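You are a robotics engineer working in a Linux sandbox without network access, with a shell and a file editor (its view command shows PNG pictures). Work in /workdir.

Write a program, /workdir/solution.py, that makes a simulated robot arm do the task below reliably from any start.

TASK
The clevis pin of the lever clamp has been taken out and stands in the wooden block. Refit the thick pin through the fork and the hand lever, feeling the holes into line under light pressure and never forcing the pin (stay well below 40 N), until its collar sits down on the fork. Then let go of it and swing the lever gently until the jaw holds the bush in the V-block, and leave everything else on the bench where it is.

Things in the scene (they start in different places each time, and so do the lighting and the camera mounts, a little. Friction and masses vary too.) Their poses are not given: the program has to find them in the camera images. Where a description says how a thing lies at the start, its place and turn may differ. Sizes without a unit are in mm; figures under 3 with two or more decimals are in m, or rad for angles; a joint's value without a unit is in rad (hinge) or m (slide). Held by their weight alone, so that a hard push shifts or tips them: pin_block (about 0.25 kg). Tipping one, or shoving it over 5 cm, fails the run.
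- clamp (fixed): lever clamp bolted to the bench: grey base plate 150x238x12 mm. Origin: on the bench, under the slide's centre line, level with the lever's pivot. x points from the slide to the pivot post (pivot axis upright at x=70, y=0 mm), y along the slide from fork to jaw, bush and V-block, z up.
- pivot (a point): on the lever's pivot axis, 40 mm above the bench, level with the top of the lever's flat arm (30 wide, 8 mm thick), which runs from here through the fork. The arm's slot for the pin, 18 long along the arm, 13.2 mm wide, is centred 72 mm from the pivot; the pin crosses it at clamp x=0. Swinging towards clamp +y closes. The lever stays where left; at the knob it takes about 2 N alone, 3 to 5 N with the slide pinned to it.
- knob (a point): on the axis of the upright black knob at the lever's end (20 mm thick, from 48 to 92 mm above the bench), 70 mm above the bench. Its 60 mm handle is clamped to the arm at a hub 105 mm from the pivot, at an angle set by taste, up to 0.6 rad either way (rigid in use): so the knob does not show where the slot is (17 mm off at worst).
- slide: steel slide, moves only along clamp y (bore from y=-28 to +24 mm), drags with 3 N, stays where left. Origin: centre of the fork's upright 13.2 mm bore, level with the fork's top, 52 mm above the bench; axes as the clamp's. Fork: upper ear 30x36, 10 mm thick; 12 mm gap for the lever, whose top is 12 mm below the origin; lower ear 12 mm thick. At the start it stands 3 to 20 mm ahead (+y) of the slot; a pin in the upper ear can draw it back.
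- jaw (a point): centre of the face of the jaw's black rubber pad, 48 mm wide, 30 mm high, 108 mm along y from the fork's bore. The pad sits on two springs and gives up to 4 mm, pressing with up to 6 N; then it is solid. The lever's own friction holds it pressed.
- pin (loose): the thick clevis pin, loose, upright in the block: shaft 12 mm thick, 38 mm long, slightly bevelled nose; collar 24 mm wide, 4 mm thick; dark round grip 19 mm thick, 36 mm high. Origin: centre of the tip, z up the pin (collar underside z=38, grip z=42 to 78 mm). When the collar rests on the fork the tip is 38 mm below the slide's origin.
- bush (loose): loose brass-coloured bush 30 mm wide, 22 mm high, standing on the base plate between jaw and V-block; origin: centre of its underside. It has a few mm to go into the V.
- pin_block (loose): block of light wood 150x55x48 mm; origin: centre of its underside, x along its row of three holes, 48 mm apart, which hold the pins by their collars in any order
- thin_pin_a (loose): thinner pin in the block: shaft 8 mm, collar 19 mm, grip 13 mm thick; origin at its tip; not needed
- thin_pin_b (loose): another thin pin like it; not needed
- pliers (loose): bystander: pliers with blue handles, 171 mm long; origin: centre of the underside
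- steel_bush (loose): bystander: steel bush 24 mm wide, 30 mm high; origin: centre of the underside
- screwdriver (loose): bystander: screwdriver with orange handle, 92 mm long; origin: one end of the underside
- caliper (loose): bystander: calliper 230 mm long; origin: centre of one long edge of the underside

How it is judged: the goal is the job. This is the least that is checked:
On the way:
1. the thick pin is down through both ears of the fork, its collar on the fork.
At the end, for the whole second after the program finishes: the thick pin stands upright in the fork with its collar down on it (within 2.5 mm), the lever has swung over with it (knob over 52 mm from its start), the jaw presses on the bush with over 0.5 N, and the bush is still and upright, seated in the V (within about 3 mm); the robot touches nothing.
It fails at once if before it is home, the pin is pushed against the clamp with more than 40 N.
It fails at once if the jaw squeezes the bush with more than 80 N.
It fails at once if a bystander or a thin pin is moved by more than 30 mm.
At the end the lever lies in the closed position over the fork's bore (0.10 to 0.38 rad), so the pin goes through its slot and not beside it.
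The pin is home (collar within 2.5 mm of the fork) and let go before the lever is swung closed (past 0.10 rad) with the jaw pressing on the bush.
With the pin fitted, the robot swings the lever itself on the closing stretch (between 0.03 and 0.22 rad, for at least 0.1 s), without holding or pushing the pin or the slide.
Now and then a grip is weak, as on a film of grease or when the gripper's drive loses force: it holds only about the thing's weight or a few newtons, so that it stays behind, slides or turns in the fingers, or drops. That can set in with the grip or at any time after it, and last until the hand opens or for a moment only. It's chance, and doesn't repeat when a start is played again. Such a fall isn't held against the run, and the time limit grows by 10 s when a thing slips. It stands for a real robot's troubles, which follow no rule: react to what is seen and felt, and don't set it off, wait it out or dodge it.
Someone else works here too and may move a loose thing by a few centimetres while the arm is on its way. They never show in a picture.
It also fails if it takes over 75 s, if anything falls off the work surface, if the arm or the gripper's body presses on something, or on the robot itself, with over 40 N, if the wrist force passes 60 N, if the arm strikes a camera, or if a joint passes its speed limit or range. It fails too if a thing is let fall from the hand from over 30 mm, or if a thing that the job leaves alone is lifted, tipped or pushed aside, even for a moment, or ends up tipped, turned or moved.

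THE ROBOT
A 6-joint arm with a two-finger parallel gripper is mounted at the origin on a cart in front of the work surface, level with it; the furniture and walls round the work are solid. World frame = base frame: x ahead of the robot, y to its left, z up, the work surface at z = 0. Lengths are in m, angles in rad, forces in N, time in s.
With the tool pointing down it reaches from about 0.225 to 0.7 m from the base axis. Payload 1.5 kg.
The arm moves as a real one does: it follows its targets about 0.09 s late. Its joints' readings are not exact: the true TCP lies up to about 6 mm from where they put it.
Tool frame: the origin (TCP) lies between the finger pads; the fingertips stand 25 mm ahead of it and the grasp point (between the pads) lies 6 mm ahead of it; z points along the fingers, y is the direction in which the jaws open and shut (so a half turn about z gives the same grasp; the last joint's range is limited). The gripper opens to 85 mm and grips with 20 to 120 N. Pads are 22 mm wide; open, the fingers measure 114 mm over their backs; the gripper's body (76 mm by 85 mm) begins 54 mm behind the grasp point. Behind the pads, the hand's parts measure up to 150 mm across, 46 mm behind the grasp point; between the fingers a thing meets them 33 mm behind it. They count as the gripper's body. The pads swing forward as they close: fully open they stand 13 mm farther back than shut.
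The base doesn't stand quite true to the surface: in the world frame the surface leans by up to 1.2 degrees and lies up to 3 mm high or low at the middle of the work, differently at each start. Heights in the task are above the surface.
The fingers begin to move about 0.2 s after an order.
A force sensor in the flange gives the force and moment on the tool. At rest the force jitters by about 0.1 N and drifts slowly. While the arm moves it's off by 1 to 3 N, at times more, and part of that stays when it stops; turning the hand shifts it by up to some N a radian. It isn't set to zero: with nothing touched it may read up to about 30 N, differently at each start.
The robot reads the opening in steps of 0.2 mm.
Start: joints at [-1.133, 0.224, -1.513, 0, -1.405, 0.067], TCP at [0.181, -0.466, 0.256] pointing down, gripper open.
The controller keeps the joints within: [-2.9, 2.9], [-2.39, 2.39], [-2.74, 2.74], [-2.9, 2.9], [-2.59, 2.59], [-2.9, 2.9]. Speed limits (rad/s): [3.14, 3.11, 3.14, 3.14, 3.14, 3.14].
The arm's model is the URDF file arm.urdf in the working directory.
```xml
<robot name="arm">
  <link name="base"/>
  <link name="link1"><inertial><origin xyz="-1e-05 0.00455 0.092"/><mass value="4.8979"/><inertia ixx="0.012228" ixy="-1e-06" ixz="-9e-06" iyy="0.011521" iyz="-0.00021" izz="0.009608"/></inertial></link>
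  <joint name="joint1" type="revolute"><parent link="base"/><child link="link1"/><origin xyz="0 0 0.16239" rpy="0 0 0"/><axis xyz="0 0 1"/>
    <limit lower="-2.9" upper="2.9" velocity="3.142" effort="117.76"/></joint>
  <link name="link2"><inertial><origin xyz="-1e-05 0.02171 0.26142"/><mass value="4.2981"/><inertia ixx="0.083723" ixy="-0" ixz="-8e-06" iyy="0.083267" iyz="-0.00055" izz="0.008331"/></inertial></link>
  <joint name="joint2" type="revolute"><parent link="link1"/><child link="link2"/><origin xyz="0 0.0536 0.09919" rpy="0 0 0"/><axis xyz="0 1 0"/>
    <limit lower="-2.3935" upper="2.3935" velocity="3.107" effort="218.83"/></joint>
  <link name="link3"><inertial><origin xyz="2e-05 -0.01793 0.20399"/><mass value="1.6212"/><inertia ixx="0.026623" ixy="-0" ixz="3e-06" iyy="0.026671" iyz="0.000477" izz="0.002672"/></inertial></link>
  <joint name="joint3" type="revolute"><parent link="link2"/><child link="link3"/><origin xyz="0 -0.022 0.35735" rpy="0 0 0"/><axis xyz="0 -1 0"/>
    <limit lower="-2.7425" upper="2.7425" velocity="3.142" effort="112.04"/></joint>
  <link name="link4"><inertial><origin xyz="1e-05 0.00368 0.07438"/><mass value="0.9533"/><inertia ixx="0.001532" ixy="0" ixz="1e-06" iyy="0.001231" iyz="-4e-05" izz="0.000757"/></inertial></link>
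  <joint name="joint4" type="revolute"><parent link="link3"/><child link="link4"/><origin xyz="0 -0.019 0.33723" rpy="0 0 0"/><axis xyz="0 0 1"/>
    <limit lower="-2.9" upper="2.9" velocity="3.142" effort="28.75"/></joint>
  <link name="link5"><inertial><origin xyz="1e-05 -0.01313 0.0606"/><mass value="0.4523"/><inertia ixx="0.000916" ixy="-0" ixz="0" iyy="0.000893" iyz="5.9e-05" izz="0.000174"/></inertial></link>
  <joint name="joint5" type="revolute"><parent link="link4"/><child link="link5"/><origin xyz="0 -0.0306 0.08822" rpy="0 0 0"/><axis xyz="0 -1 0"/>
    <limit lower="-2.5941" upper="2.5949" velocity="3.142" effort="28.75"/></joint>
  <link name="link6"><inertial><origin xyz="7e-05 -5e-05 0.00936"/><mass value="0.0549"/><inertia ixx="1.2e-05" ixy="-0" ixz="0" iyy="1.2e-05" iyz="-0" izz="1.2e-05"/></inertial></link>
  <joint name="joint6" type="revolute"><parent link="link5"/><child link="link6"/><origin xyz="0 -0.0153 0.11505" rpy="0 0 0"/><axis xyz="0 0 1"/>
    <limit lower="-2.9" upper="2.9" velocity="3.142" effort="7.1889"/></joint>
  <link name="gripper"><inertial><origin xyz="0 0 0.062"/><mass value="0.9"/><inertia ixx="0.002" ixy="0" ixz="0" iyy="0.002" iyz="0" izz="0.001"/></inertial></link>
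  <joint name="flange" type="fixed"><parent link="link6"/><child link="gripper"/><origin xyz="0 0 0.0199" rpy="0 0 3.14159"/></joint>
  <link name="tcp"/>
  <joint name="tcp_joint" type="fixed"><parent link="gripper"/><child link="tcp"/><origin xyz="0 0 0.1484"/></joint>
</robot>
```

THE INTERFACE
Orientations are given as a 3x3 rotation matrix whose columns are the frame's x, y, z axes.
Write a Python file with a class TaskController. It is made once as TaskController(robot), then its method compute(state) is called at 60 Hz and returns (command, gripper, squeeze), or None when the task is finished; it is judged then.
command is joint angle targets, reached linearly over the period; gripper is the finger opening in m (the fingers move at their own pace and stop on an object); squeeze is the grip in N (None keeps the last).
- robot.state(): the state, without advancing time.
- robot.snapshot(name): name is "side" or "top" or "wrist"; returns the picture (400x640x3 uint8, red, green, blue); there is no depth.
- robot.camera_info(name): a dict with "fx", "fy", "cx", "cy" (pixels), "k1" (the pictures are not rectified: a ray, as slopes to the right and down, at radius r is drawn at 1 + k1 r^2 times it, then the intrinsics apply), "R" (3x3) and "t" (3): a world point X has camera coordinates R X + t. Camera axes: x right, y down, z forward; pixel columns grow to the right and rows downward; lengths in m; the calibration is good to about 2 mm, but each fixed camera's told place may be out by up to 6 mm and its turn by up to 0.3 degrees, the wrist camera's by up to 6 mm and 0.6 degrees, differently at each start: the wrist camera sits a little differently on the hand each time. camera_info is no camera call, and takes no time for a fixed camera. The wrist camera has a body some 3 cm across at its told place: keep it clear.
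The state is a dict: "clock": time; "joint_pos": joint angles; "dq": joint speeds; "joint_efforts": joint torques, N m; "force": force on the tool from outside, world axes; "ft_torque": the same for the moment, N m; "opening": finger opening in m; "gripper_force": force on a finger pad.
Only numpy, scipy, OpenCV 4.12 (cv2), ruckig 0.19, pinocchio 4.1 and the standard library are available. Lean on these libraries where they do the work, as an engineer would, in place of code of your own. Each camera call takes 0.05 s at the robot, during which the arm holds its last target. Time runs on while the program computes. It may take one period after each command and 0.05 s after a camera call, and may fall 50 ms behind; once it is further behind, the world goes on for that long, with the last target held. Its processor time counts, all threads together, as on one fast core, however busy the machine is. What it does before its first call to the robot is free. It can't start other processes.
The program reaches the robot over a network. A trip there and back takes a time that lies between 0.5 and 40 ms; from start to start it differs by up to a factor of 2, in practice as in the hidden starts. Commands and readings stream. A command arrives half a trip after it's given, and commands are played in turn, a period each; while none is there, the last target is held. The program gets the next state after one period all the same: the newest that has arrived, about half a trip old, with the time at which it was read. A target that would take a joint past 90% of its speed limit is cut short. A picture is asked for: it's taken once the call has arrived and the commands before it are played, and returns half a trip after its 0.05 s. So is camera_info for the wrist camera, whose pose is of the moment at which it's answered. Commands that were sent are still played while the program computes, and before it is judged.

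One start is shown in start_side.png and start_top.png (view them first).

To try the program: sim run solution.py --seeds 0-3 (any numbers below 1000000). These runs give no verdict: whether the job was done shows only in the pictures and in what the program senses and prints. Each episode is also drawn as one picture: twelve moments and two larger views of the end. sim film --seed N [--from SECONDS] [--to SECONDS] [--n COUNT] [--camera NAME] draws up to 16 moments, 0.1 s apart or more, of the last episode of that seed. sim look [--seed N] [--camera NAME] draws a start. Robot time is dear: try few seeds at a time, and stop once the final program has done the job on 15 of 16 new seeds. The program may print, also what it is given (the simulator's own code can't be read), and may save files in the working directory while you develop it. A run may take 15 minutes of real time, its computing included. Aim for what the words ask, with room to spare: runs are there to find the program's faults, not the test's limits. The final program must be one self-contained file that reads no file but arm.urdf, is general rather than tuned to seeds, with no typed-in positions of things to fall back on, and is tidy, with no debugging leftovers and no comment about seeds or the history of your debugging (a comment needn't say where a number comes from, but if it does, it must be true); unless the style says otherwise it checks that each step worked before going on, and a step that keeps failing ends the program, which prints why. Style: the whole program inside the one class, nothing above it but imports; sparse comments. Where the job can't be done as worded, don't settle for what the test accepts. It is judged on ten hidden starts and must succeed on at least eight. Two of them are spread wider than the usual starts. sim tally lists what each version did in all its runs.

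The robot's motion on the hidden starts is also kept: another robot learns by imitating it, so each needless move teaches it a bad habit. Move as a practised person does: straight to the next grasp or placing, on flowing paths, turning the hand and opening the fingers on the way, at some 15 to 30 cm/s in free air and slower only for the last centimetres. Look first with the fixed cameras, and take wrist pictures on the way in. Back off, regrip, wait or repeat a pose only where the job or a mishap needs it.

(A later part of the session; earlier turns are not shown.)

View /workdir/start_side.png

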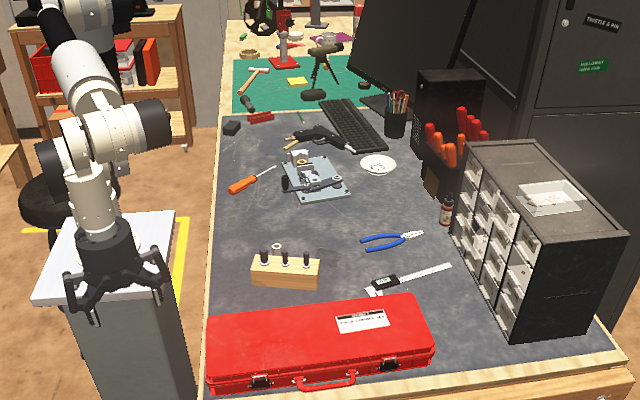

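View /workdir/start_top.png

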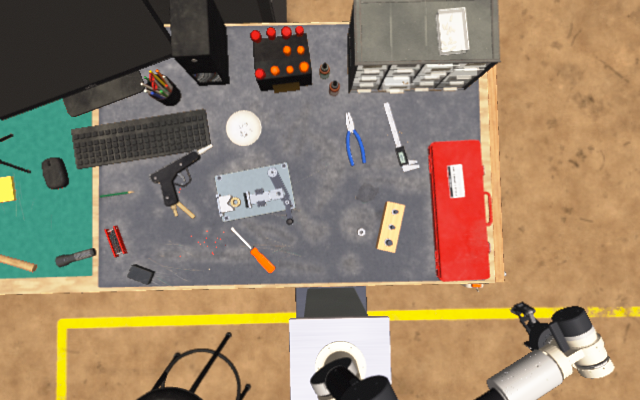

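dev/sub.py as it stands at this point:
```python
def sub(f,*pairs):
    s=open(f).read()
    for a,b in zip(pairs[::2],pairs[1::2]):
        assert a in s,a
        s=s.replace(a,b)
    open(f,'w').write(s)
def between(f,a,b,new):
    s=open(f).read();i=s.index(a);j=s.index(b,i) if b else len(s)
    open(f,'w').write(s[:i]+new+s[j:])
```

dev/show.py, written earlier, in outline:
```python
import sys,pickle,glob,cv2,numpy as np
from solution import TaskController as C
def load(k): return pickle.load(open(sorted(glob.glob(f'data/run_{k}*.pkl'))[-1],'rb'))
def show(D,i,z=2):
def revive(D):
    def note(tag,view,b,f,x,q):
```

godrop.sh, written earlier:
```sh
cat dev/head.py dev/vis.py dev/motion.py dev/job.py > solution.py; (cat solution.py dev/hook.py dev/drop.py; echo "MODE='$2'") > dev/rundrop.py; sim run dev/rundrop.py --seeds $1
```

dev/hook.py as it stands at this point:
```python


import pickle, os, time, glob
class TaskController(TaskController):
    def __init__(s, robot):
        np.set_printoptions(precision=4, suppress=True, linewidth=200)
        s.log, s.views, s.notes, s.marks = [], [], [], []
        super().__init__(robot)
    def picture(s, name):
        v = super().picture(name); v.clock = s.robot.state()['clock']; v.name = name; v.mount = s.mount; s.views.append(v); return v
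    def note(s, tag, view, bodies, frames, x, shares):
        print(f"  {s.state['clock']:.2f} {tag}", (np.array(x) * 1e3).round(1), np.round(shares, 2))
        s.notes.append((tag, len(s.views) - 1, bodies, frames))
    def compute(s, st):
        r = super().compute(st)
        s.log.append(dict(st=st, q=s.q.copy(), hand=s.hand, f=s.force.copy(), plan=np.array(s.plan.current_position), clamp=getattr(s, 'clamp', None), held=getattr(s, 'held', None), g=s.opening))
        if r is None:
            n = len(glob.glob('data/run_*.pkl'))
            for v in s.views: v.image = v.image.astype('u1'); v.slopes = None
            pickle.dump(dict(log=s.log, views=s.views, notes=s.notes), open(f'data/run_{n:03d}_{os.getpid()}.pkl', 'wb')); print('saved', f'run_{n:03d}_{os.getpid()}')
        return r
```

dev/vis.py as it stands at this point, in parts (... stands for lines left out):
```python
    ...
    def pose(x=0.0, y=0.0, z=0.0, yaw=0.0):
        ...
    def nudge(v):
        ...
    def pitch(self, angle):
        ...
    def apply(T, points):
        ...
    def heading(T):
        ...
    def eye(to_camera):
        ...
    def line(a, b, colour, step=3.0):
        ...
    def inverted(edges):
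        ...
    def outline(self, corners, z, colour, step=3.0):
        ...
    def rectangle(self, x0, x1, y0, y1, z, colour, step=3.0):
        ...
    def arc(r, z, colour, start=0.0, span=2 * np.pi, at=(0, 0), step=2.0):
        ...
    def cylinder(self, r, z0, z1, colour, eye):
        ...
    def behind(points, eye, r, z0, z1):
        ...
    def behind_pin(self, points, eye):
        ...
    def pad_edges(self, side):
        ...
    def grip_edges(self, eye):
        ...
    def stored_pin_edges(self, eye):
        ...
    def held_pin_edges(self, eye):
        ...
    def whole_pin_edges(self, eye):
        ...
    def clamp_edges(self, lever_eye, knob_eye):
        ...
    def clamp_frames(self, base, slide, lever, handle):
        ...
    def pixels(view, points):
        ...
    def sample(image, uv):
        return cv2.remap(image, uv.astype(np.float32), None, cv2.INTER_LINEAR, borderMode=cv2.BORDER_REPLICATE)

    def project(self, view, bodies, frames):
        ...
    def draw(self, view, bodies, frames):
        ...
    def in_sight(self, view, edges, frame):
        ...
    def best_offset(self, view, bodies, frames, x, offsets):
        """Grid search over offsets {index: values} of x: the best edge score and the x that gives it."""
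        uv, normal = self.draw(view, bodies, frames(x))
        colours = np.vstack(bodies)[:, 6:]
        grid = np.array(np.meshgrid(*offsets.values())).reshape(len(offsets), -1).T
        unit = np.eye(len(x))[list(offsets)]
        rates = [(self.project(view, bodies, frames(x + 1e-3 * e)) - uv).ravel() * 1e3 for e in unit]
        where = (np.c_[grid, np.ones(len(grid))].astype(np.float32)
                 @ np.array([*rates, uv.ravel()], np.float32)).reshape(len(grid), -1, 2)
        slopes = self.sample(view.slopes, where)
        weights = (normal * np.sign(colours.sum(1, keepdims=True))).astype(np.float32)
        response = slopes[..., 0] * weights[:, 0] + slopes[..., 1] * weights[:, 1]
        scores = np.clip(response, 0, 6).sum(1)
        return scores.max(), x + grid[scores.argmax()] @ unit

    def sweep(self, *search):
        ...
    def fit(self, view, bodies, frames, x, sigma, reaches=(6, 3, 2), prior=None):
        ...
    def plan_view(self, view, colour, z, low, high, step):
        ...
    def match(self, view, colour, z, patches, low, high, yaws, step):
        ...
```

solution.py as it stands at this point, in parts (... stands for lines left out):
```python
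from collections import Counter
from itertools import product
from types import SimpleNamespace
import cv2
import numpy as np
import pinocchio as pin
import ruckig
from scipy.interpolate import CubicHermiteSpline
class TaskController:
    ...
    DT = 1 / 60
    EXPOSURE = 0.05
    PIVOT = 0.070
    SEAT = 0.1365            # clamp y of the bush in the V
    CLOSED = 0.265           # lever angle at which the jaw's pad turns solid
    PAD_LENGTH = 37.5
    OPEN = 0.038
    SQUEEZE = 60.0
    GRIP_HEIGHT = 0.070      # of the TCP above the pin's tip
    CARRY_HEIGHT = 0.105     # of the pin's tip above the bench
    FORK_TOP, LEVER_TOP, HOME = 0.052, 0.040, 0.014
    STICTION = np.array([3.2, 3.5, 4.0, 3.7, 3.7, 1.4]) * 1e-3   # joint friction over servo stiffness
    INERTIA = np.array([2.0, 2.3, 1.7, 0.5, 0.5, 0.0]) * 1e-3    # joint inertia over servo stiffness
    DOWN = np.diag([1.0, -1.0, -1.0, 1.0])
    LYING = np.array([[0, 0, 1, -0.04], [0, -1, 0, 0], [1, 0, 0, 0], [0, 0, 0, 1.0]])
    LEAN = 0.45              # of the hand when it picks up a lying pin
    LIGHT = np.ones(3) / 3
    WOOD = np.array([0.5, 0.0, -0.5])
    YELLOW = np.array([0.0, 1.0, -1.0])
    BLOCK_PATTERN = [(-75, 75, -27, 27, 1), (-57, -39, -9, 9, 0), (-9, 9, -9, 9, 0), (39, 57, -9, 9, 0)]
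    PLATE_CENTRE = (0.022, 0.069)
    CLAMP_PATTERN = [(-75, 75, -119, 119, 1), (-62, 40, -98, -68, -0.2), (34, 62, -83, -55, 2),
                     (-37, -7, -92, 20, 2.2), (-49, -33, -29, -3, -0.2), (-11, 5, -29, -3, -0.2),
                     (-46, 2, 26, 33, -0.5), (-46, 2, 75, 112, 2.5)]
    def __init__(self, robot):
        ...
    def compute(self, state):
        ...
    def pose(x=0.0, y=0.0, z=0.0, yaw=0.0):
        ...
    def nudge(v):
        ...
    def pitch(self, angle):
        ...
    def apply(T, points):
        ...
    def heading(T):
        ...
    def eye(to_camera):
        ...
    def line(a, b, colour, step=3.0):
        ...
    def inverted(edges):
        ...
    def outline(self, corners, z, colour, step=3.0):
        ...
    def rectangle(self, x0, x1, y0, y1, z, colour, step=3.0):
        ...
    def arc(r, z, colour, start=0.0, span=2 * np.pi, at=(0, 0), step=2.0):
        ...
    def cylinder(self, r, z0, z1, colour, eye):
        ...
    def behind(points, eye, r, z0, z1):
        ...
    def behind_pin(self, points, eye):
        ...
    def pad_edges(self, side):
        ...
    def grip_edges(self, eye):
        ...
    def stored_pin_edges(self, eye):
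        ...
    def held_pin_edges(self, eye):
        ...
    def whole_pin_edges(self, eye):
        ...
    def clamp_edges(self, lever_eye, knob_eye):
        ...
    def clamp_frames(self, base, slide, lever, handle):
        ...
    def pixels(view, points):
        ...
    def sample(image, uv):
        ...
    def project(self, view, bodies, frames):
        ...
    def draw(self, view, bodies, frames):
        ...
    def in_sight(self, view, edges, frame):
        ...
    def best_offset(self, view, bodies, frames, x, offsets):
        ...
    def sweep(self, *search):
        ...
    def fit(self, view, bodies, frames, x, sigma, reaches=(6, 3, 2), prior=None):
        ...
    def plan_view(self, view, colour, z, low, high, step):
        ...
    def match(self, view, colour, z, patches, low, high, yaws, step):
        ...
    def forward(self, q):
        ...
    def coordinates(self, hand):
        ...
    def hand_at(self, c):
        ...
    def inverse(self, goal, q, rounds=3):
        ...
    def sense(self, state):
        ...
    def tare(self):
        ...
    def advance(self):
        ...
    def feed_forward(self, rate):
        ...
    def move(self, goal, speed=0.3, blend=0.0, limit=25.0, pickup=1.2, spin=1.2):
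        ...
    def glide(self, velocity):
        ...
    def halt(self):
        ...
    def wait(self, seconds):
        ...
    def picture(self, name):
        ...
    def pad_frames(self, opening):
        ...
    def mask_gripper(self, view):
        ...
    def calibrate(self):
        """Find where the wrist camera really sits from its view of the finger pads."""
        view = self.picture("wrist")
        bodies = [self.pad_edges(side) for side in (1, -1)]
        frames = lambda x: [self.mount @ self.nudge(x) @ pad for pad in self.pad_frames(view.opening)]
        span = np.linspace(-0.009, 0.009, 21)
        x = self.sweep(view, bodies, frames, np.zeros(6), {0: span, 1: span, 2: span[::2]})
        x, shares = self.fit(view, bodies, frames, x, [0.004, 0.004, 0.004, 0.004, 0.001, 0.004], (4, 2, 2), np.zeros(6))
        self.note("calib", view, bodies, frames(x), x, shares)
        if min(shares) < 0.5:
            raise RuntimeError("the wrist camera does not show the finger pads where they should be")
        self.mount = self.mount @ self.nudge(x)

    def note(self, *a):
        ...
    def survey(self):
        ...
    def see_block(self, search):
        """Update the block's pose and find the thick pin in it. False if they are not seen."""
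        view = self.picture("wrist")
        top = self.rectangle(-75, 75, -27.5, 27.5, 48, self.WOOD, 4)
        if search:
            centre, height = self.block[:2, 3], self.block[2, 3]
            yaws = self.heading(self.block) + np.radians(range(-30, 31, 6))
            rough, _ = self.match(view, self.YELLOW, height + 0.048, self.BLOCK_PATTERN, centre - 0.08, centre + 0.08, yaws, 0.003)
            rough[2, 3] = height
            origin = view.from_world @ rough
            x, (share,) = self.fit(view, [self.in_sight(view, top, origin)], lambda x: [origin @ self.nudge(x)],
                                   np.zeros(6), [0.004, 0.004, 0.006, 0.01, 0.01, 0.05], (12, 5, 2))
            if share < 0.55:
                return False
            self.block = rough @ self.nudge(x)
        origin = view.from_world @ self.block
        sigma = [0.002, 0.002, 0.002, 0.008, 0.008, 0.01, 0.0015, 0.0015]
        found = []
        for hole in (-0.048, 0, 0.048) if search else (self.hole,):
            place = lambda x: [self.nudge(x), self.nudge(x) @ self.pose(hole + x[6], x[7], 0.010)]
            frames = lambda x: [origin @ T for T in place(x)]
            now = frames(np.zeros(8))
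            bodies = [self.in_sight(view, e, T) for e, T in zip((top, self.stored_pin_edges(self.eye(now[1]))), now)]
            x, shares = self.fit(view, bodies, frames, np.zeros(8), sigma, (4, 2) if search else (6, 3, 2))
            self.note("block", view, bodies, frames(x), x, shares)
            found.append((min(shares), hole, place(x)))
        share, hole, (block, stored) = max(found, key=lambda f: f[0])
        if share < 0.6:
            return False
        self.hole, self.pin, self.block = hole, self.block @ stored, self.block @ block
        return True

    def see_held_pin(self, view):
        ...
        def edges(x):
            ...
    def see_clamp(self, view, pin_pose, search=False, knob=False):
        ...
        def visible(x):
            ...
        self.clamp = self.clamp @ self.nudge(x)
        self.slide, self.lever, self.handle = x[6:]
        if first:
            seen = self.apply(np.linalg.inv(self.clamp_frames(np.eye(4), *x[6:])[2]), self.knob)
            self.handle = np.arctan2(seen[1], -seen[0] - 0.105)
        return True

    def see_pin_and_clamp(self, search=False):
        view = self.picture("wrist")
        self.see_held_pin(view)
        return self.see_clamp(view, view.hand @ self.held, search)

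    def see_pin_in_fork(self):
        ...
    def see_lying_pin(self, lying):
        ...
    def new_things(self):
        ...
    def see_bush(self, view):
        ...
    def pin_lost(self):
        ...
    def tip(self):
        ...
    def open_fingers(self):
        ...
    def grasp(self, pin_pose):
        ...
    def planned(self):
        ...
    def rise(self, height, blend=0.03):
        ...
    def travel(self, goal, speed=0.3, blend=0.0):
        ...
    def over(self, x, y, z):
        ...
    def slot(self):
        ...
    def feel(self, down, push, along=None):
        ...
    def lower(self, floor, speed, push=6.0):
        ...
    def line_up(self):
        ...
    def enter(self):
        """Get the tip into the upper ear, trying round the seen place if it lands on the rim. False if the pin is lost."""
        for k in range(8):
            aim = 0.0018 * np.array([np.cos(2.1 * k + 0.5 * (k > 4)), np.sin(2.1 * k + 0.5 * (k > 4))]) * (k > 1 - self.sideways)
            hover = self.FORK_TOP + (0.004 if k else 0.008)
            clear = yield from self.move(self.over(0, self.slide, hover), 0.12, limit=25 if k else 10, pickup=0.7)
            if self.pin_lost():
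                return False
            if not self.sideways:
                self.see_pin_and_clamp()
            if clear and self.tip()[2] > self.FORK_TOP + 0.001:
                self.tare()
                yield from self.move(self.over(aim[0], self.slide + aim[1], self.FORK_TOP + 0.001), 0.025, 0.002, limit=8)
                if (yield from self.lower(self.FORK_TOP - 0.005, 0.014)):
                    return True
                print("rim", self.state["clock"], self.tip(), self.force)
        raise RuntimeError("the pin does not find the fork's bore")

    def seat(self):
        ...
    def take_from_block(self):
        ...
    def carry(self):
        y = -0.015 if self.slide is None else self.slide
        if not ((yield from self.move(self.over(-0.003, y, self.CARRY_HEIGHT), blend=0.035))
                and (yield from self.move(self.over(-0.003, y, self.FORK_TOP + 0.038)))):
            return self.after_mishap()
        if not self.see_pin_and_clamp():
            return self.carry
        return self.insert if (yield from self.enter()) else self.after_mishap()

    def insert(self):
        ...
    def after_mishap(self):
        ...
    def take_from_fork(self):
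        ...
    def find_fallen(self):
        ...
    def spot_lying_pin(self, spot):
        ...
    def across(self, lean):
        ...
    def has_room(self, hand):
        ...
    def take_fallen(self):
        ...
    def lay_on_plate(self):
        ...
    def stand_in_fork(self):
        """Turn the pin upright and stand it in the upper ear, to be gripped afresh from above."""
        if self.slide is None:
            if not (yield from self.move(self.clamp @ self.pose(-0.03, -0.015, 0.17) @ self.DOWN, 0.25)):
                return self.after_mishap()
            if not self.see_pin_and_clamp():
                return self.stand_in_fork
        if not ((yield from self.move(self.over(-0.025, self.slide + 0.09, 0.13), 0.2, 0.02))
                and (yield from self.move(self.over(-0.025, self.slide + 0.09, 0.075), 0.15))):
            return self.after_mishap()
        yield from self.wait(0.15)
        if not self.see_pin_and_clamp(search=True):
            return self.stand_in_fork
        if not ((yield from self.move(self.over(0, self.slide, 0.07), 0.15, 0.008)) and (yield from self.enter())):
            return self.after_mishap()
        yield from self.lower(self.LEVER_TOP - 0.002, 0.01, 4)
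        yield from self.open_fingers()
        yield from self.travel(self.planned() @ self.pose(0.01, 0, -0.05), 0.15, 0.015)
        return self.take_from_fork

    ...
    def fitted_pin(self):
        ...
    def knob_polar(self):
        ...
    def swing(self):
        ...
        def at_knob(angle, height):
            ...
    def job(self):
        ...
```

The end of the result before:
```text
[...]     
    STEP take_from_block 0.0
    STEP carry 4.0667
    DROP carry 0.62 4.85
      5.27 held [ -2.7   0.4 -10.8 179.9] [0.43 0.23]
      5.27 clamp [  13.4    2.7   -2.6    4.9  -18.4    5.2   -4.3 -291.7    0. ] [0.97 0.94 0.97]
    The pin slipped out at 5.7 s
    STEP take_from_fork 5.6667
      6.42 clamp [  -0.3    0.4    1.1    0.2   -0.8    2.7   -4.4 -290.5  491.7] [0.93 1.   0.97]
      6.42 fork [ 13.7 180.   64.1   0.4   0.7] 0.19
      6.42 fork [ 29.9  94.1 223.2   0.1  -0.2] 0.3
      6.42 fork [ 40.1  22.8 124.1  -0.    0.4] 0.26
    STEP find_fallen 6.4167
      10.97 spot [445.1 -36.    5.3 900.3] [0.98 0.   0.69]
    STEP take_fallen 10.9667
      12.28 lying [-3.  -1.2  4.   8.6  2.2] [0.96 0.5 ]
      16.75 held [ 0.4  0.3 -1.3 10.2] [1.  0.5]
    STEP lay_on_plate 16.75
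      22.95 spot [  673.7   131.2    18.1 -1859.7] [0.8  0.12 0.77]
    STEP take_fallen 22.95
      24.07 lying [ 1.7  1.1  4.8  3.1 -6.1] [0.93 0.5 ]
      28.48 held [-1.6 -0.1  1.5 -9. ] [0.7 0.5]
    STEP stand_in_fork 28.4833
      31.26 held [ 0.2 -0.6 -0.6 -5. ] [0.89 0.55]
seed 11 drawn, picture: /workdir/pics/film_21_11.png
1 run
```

```bash
cd /workdir; wc -l solution.py dev/{head,vis,motion,job}.py; sim film --seed 9 --from 29 --to 39 --n 12 --camera wrist; sim film --seed 9 --from 29 --to 39 --n 12 --camera side
```

```text
   986 solution.py
    74 dev/head.py
   225 dev/vis.py
    89 dev/motion.py
   598 dev/job.py
  1972 total
picture: /workdir/pics/part_0_9.png
picture: /workdir/pics/part_1_9.png
```

View /workdir/pics/part_0_9.png

View /workdir/pics/part_1_9.png

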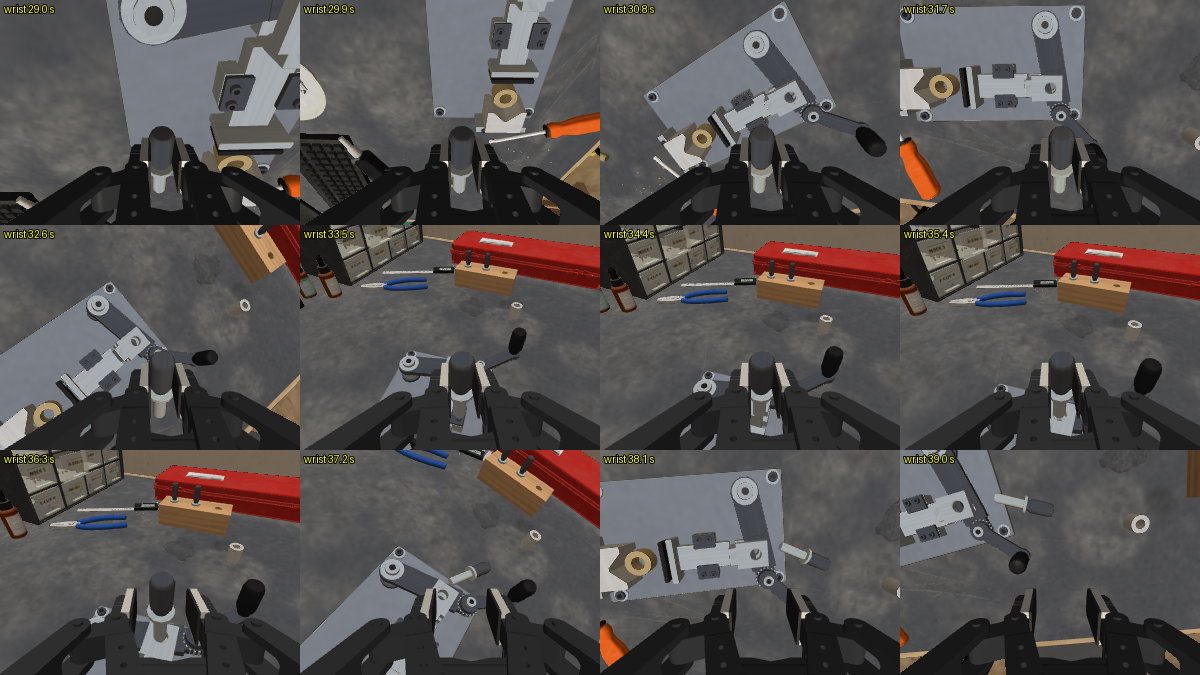

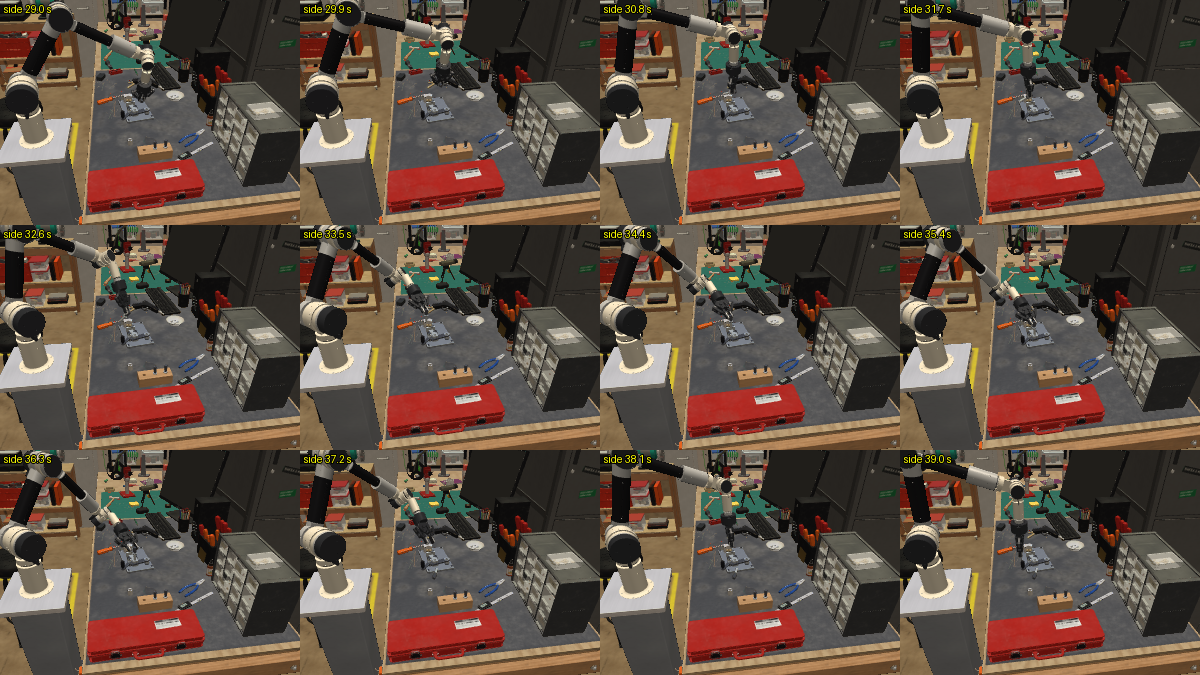

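```bash
cd /workdir; sed -i 's/^        r = super().compute(st)\n        s.log/X/' dev/hook.py; python3 - <<'E'
import sys;sys.path.insert(0,'dev')
from sub import *
sub('dev/hook.py',"        r = super().compute(st)\n","        try: r = super().compute(st)\n        except Exception:\n            import traceback; print(traceback.format_exc()); r = None\n")
sub('dev/vis.py',"        return cv2.remap(image","        if uv.size == 0:\n            return np.zeros((*uv.shape[:2], image.shape[2]), np.float32)\n        return cv2.remap(image",
".reshape(len(grid), -1, 2)",".reshape(len(grid), len(uv), 2)")
between('dev/job.py',"        if not ((yield from self.move(self.over(-0.025","        yield from self.lower(self.LEVER_TOP - 0.002",'''        if not ((yield from self.move(self.over(-0.075, self.slide + 0.09, 0.13), 0.2, 0.02))
                and (yield from self.move(self.over(-0.075, self.slide + 0.09, 0.07), 0.15))):
            return self.after_mishap()
        yield from self.wait(0.15)
        view = self.picture("wrist")
        if not self.see_clamp(view, view.hand @ self.held, search=True):
            return self.stand_in_fork
        if not ((yield from self.move(self.over(0, self.slide, 0.07), 0.15, 0.008)) and (yield from self.enter())):
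            return self.after_mishap()
''')
sub('dev/job.py',"self.lower(self.FORK_TOP - 0.005, 0.014)","self.lower(self.FORK_TOP - (0.008 if self.sideways else 0.005), 0.014)",
"            if not self.see_pin_and_clamp():\n                return self.stand_in_fork","            view = self.picture(\"wrist\")\n            if not self.see_clamp(view, view.hand @ self.held):\n                return self.stand_in_fork",
"def see_pin_and_clamp(self, search=False)","def see_pin_and_clamp(self)","view.hand @ self.held, search)\n","view.hand @ self.held)\n",
"            if not self.sideways:\n","            self.picture('wrist') if self.sideways else 0 #DEV\n            if not self.sideways:\n")
E
sh dev/godrop.sh 9 carry | grep -v "block \[\|survey\|calib"
```

```text
seed 9: ran (36.28 s, 0.33 s of it while the program computed)
  peaks (forces smoothed over 0.04 s; joint_speed as a share of its limit): {'wrist_N': 12.53, 'joint_speed': 0.67}
  printed:
    STEP take_from_block 0.0
    STEP carry 4.1
    DROP carry 0.44 4.8667
    The pin slipped out at 5.6 s
    STEP find_fallen 5.6
      10.88 spot [576.5  -9.4  14.5 655.3] [0.89 0.   0.85]
    STEP take_fallen 10.875
      11.97 lying [-1.1  1.  -3.3 -7.4  1.6] [0.9 0.5]
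      16.48 held [-0.8  0.1 -0.7 -4.1] [0.87 0.5 ]
    STEP stand_in_fork 16.4833
      17.49 clamp [   1.4   -1.1   -1.7    0.6   -3.4    8.3   -5.3 -171.8    0. ] [0.99 0.97 1.  ]
      19.86 clamp [  -4.3    1.8   -4.8   -7.1   16.9   -6.6   -6.1 -182.7 -569.9] [0.68 0.97 0.89]
    STEP take_from_fork 23.2417
      24.96 clamp [   4.1   -1.8    4.5    7.5  -16.5    8.1   -5.2 -172.  -569.9] [0.94 0.83 0.98]
      24.96 fork [13.8 36.6 61.7 -0.3 -1. ] 0.4
      24.96 fork [ 32.1 211.3 -12.8  -0.2  -0.1] 0.62
      24.96 fork [ 40.5 147.3  46.1  -0.7  -0.5] 0.94
      26.33 held [-0.3 -0.   0.1  2.1] [1.   0.46]
      26.33 clamp [  -0.6   -1.3   -0.6   -1.3   -1.6   -2.6   -5.3 -175.1 -569.9] [0.99 1.   1.  ]
    STEP insert 27.45
    stop 30.1667 [-0.0002 -0.0114  0.0155] [-2.2876 -0.1831  9.9819]
      30.17 held [-0.1  0.  -0.   0.5] [1.   0.35]
      30.17 clamp [  -0.5    0.6    0.3    0.1    1.2    1.9  -12.  -172.7 -569.9] [1. 1. 1.]
    STEP swing 30.5333
      31.40 clamp [  -0.1    0.1    1.4    1.2   -0.3    0.9  -12.  -172.1 -564.6] [0.96 1.   1.   0.62]
    swung 34.0583 0.30812185495861444 [ -1.4324 -11.519    0.3009]
      34.83 clamp [   1.2    1.5    0.2    1.9   -0.8   -0.8   17.6  265.7 -565.8] [0.9  1.   1.   0.64]
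      34.83 bush [-0.5 -0.3] 0.58
    end [-0.0005  0.1362] 0.01764958258755206 0.2656886796593364
    Done: the pin is fitted and the jaw holds the bush.
    saved run_017_2798
seed 9 drawn, picture: /workdir/pics/film_22_9.png
1 run
```

```bash
cd /workdir; F='block \[\|survey\|calib\|drawn'; sh dev/godrop.sh 12 block | grep -v "$F"; sh dev/godrop.sh 13-14 ear | grep -v "$F"; sh dev/godrop.sh 15 hover | grep -v "$F"; python3 - <<'E'
import sys;sys.path.insert(0,'dev')
from show import *
D=load('017');print(len(D['views']));ims=[show(D,i,2)[300:800,340:980] for i in (7,9,10,11,12,13)]
cv2.imwrite('/tmp/a.png',np.vstack([np.hstack(ims[i:i+2]) for i in (0,2,4)]))
E
```

View /tmp/a.png

```text
seed 12: ran (8.74 s)
  peaks (forces smoothed over 0.04 s; joint_speed as a share of its limit): {'wrist_N': 8.24, 'joint_speed': 0.24}
  printed:
    STEP take_from_block 0.0
    DROP block 0.0 3.9417
    STEP carry 4.1417
    The pin slipped out at 4.9 s
    STEP find_fallen 4.875
    Stopped: the pin has dropped and is not to be seen
    saved run_018_2836
1 run
seed 13: ran (16.28 s, 0.41 s of it while the program computed)
  peaks (forces smoothed over 0.04 s; joint_speed as a share of its limit): {'wrist_N': 28.17, 'joint_speed': 0.23}
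  printed:
    STEP take_from_block 0.0
    STEP carry 4.4167
      5.65 held [-0.3 -0.   0.3  1.9] [1.  0.5]
      5.65 clamp [  -1.    -3.6    1.5   11.4   -2.3    4.8   -2.  -310.2    0. ] [1.   0.98 1.  ]
      6.30 held [ 0.   0.   0.1 -1.5] [1.   0.46]
      6.30 clamp [  -0.4   -0.2    0.2   -0.4   -0.2    0.8   -2.1 -309.3  480.3] [0.99 0.95 1.  ]
    STEP insert 7.25
    DROP ear 0.91 9.2167
    stop 10.0 [ 0.0004 -0.0219  0.0229] [-6.1296 -0.6885 28.3984]
      10.00 held [-0.3 -0.  -8.8 15. ] [1.   0.35]
      10.00 clamp [  -0.5   -0.3    0.     0.9   -0.1   -0.6  -21.1 -311.3  480.3] [0.93 1.   1.  ]
    STEP swing 10.3667
      11.23 clamp [   0.5    1.2    1.2    0.2   -1.7    0.   -21.1 -310.2  495.5] [0.95 1.   1.   0.64]
    swung 14.0667 0.30271093747302014 [-9.476  -7.4529  2.5004]
      14.82 clamp [  0.2   0.6  -0.6  -1.4   1.9   0.4  17.5 265.1 496.3] [0.95 1.   1.   0.74]
      14.82 bush [-0.2 -0.1] 0.69
    end [-0.0002  0.1364] 0.017546966164275948 0.2651429016300781
    Done: the pin is fitted and the jaw holds the bush.
    saved run_019_2861
seed 14: ran (17.12 s, 0.34 s of it while the program computed)
  peaks (forces smoothed over 0.04 s; joint_speed as a share of its limit): {'wrist_N': 12.52, 'joint_speed': 0.26}
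  printed:
    STEP take_from_block 0.0
    STEP carry 4.2667
      5.55 held [-0.1  0.1 -0.   1.7] [1.   0.46]
      5.55 clamp [   9.8   -4.9   -1.9    2.5  -19.    -1.8   -3.9 -268.1    0. ] [0.97 0.97 1.  ]
      6.29 held [-0.  -0.  -0.   0.3] [1.   0.54]
      6.29 clamp [  -0.2   -0.2   -0.1    0.3    0.8    0.8   -3.8 -268.1  192.3] [0.99 0.95 1.  ]
    STEP insert 7.2667
    DROP ear 0.98 7.3333
    stop 10.8 [ 0.     -0.0212  0.0161] [-3.3741  0.8579 10.5556]
      10.80 held [ 0.1  0.4 -0.9  1.1] [1.   0.31]
      10.80 clamp [  -0.5   -0.4    0.1   -2.     1.6   -1.1  -19.5 -270.5  192.3] [0.95 1.   1.  ]
    STEP swing 11.1833
      12.12 clamp [   0.6    1.2    0.8    2.7   -3.2   -0.   -19.5 -268.4  184.5] [0.95 1.   1.   0.77]
    swung 14.975 0.30713406210983857 [-9.0132 -7.9253  0.0812]
      15.72 clamp [  0.2   0.9  -0.1  -0.2  -2.    1.   17.7 265.2 185.2] [0.93 1.   1.   0.64]
      15.72 bush [-0.2 -0.6] 0.8
    end [-0.0002  0.1359] 0.01765949613623849 0.2652416071754321
    Done: the pin is fitted and the jaw holds the bush.
    saved run_020_2862
2 run
seed 15: ran (18.11 s, 0.14 s of it while the program computed)
  peaks (forces smoothed over 0.04 s; joint_speed as a share of its limit): {'wrist_N': 14.39, 'joint_speed': 0.31}
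  printed:
    STEP take_from_block 0.0
    STEP carry 4.325
      5.38 held [ 0.3 -0.   0.  -2.9] [1.  0.5]
      5.38 clamp [   4.8   -1.4    2.2   25.2   -0.6    5.6   -2.1 -259.1    0. ] [0.99 0.98 1.  ]
      6.01 held [ 0.1 -0.   0.2 -1.3] [1.  0.5]
      6.01 clamp [  -0.    -0.3   -0.2    1.5    1.8    1.7   -2.1 -256.8  -72. ] [0.99 0.98 1.  ]
    DROP hover 0.97 6.4083
    rim 7.125 [ 0.0007 -0.002   0.0475] [-1.9848 -1.3744 13.6263]
      7.46 held [ 1.   0.1 -3.2 -1.5] [1.   0.15]
      7.46 clamp [   0.1   -0.2    1.4   -3.4   -1.5    0.2   -2.1 -258.4  -72. ] [0.99 1.   1.  ]
      7.78 held [-0.1  0.1 -0.4  2.8] [1.   0.15]
      7.78 clamp [  -0.3   -0.    -0.7    2.1    2.7   -0.4   -2.1 -257.8  -72. ] [0.99 1.   1.  ]
    STEP insert 8.675
    stop 11.8417 [ 0.001  -0.0181  0.0176] [-2.1032 -1.0961 15.5948]
      11.84 held [-0.5 -0.1 -1.1  7.5] [1.   0.12]
      11.84 clamp [   0.1   -0.2    0.2   -1.1   -1.2   -0.8  -17.6 -263.7  -72. ] [0.99 1.   1.  ]
    STEP swing 12.2083
      13.09 clamp [  -0.4    0.8    0.3    0.7   -2.2    0.1  -17.7 -258.3  -49.9] [0.92 1.   1.   0.64]
    swung 15.925 0.30570799257665776 [-8.9508 -8.2915  4.1486]
      16.68 clamp [  0.4   1.   -0.4   0.2  -0.6   0.6  17.7 266.1 -53.9] [0.92 1.   1.   0.59]
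      16.68 bush [-0.5 -0.2] 0.65
    end [-0.0005  0.1363] 0.01770263375559068 0.2660563228898133
    Done: the pin is fitted and the jaw holds the bush.
    saved run_021_2900
1 run
16
```

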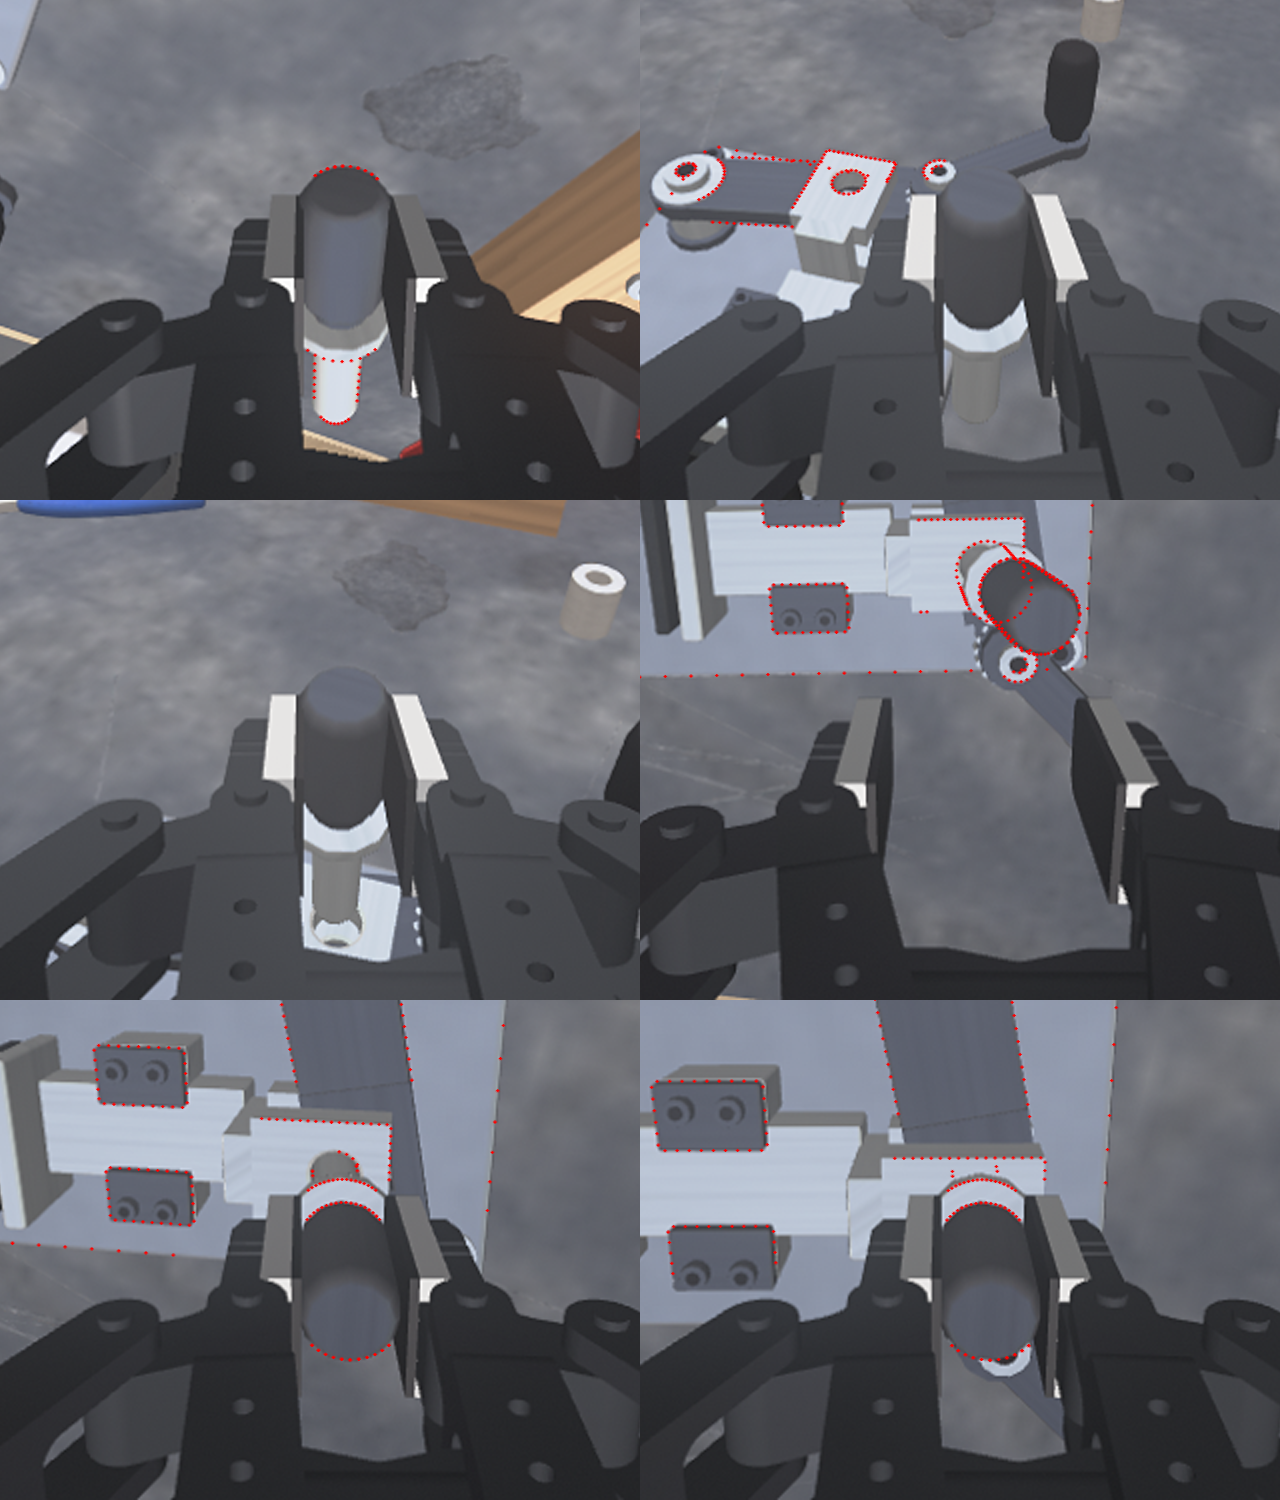

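```bash
cd /workdir; python3 - <<'E'
import sys;sys.path.insert(0,'dev')
from show import *
np.set_printoptions(precision=1,suppress=True)
ims=[]
for k in ('019','021'):
    D=load(k);n=len(D['views']);ims.append(np.hstack([show(D,i,2)[50:700,200:950] for i in (n-2,n-1)]))
cv2.imwrite('/tmp/a.png',np.vstack(ims))
for f in sorted(glob.glob('data/run_*'))[1:]:
    D=pickle.load(open(f,'rb'));B=[n for n in D['notes'] if n[0]=='block'][0];w=D['views'][B[1]];P=np.linalg.inv(w.from_world)@B[3][0]
    print(f[9:12],(np.linalg.inv(w.hand)@P)[:2,3]*1e3-(45,0), 'min grip', min([l['st']['gripper_force'] for l in D['log'][20:] if l['held'] is not None] or [0]))
E
```

View /tmp/a.png

```text
001 [4.2 1.1] min grip 58.449586629867554
002 [11.1  9.6] min grip 58.45153570175171
003 [12.8  4.2] min grip 58.453304171562195
004 [10.3 -3.3] min grip 5.229831710457802
005 [9.  3.1] min grip 58.45246195793152
006 [3.8 0.2] min grip 58.45134258270264
007 [ 8.3 -4. ] min grip 58.45113158226013
008 [ 7.4 -2.6] min grip 58.462108969688416
009 [6.4 5.8] min grip 0.0
010 [16.3  0.4] min grip 0.0
011 [ 6.3 -6.1] min grip 0.0
012 [2.  1.8] min grip 0.0
013 [6.4 5.8] min grip 0.0
014 [16.3  0.4] min grip 0.0
015 [2.  1.8] min grip 0.0
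016 [ 6.3 -6.1] min grip 0.0
017 [2.  1.8] min grip 0.0
018 [7.9 6. ] min grip 0.0
019 [-1.8  2.7] min grip 0.0
020 [10.7  3.1] min grip 0.0
021 [7.6 0.6] min grip 0.0
```

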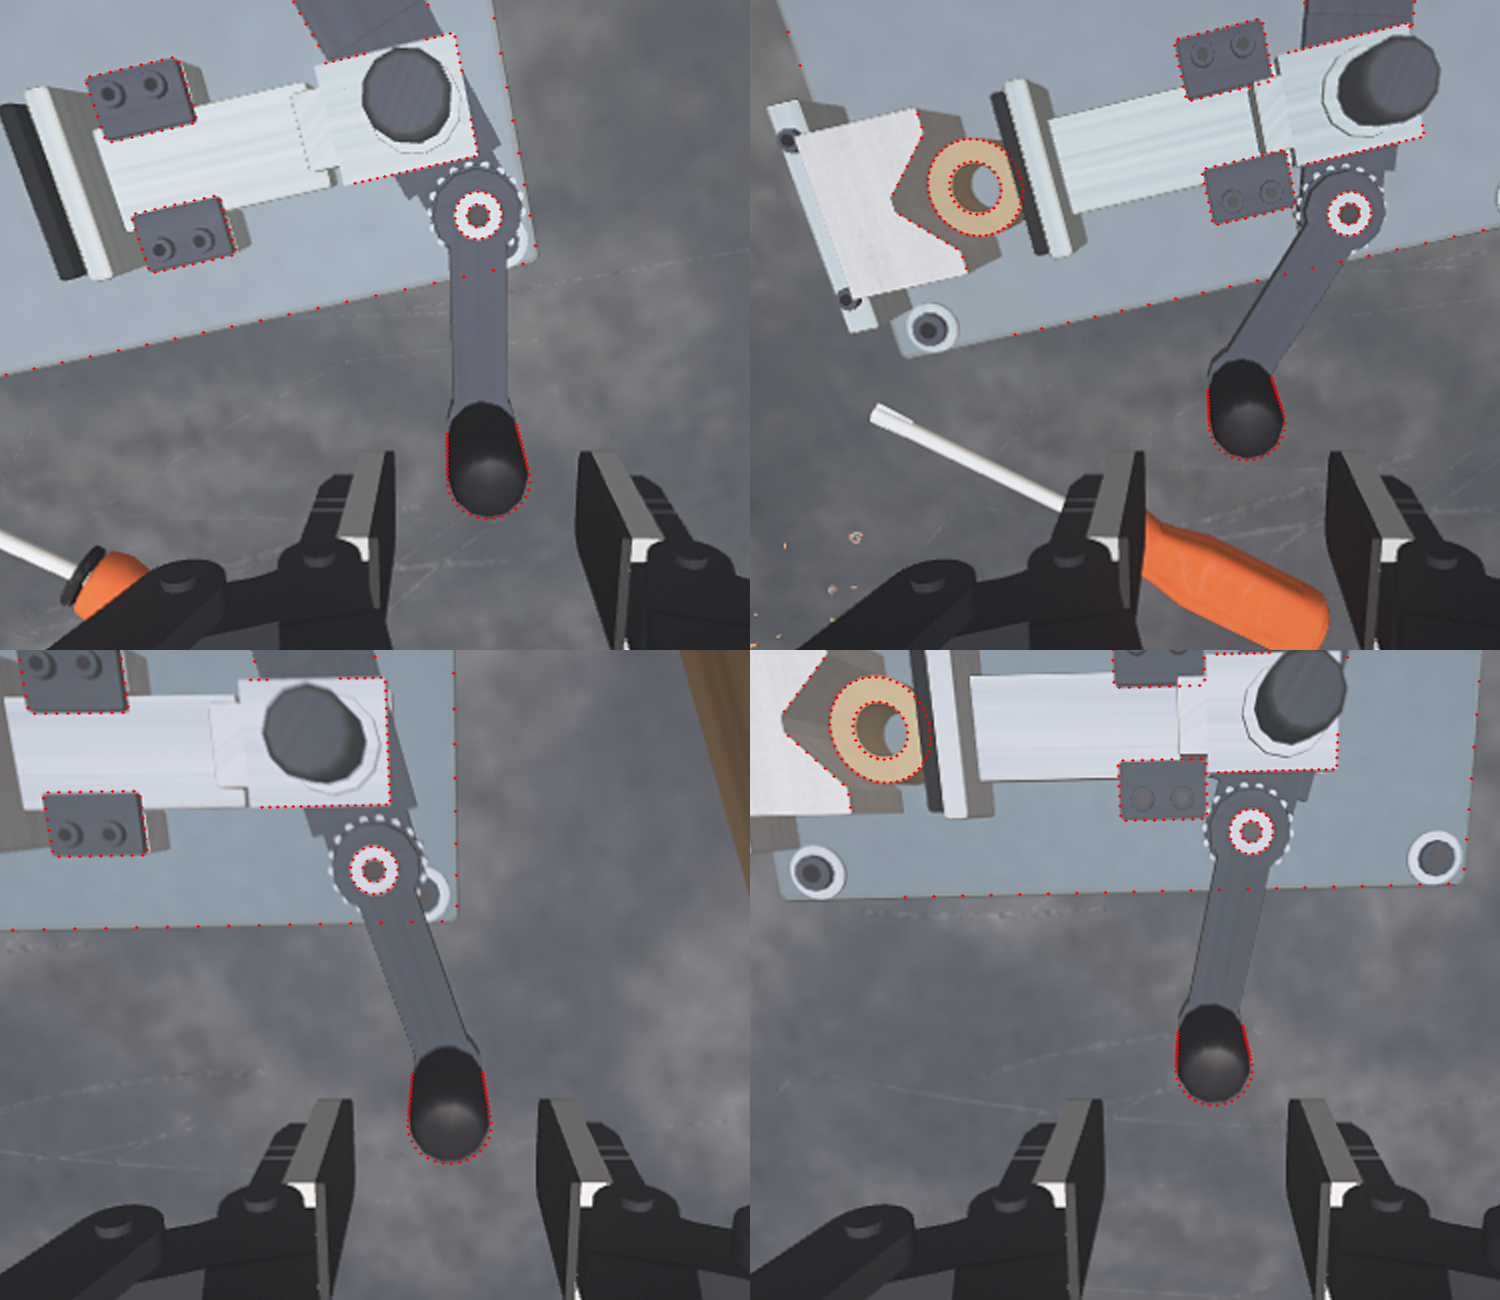

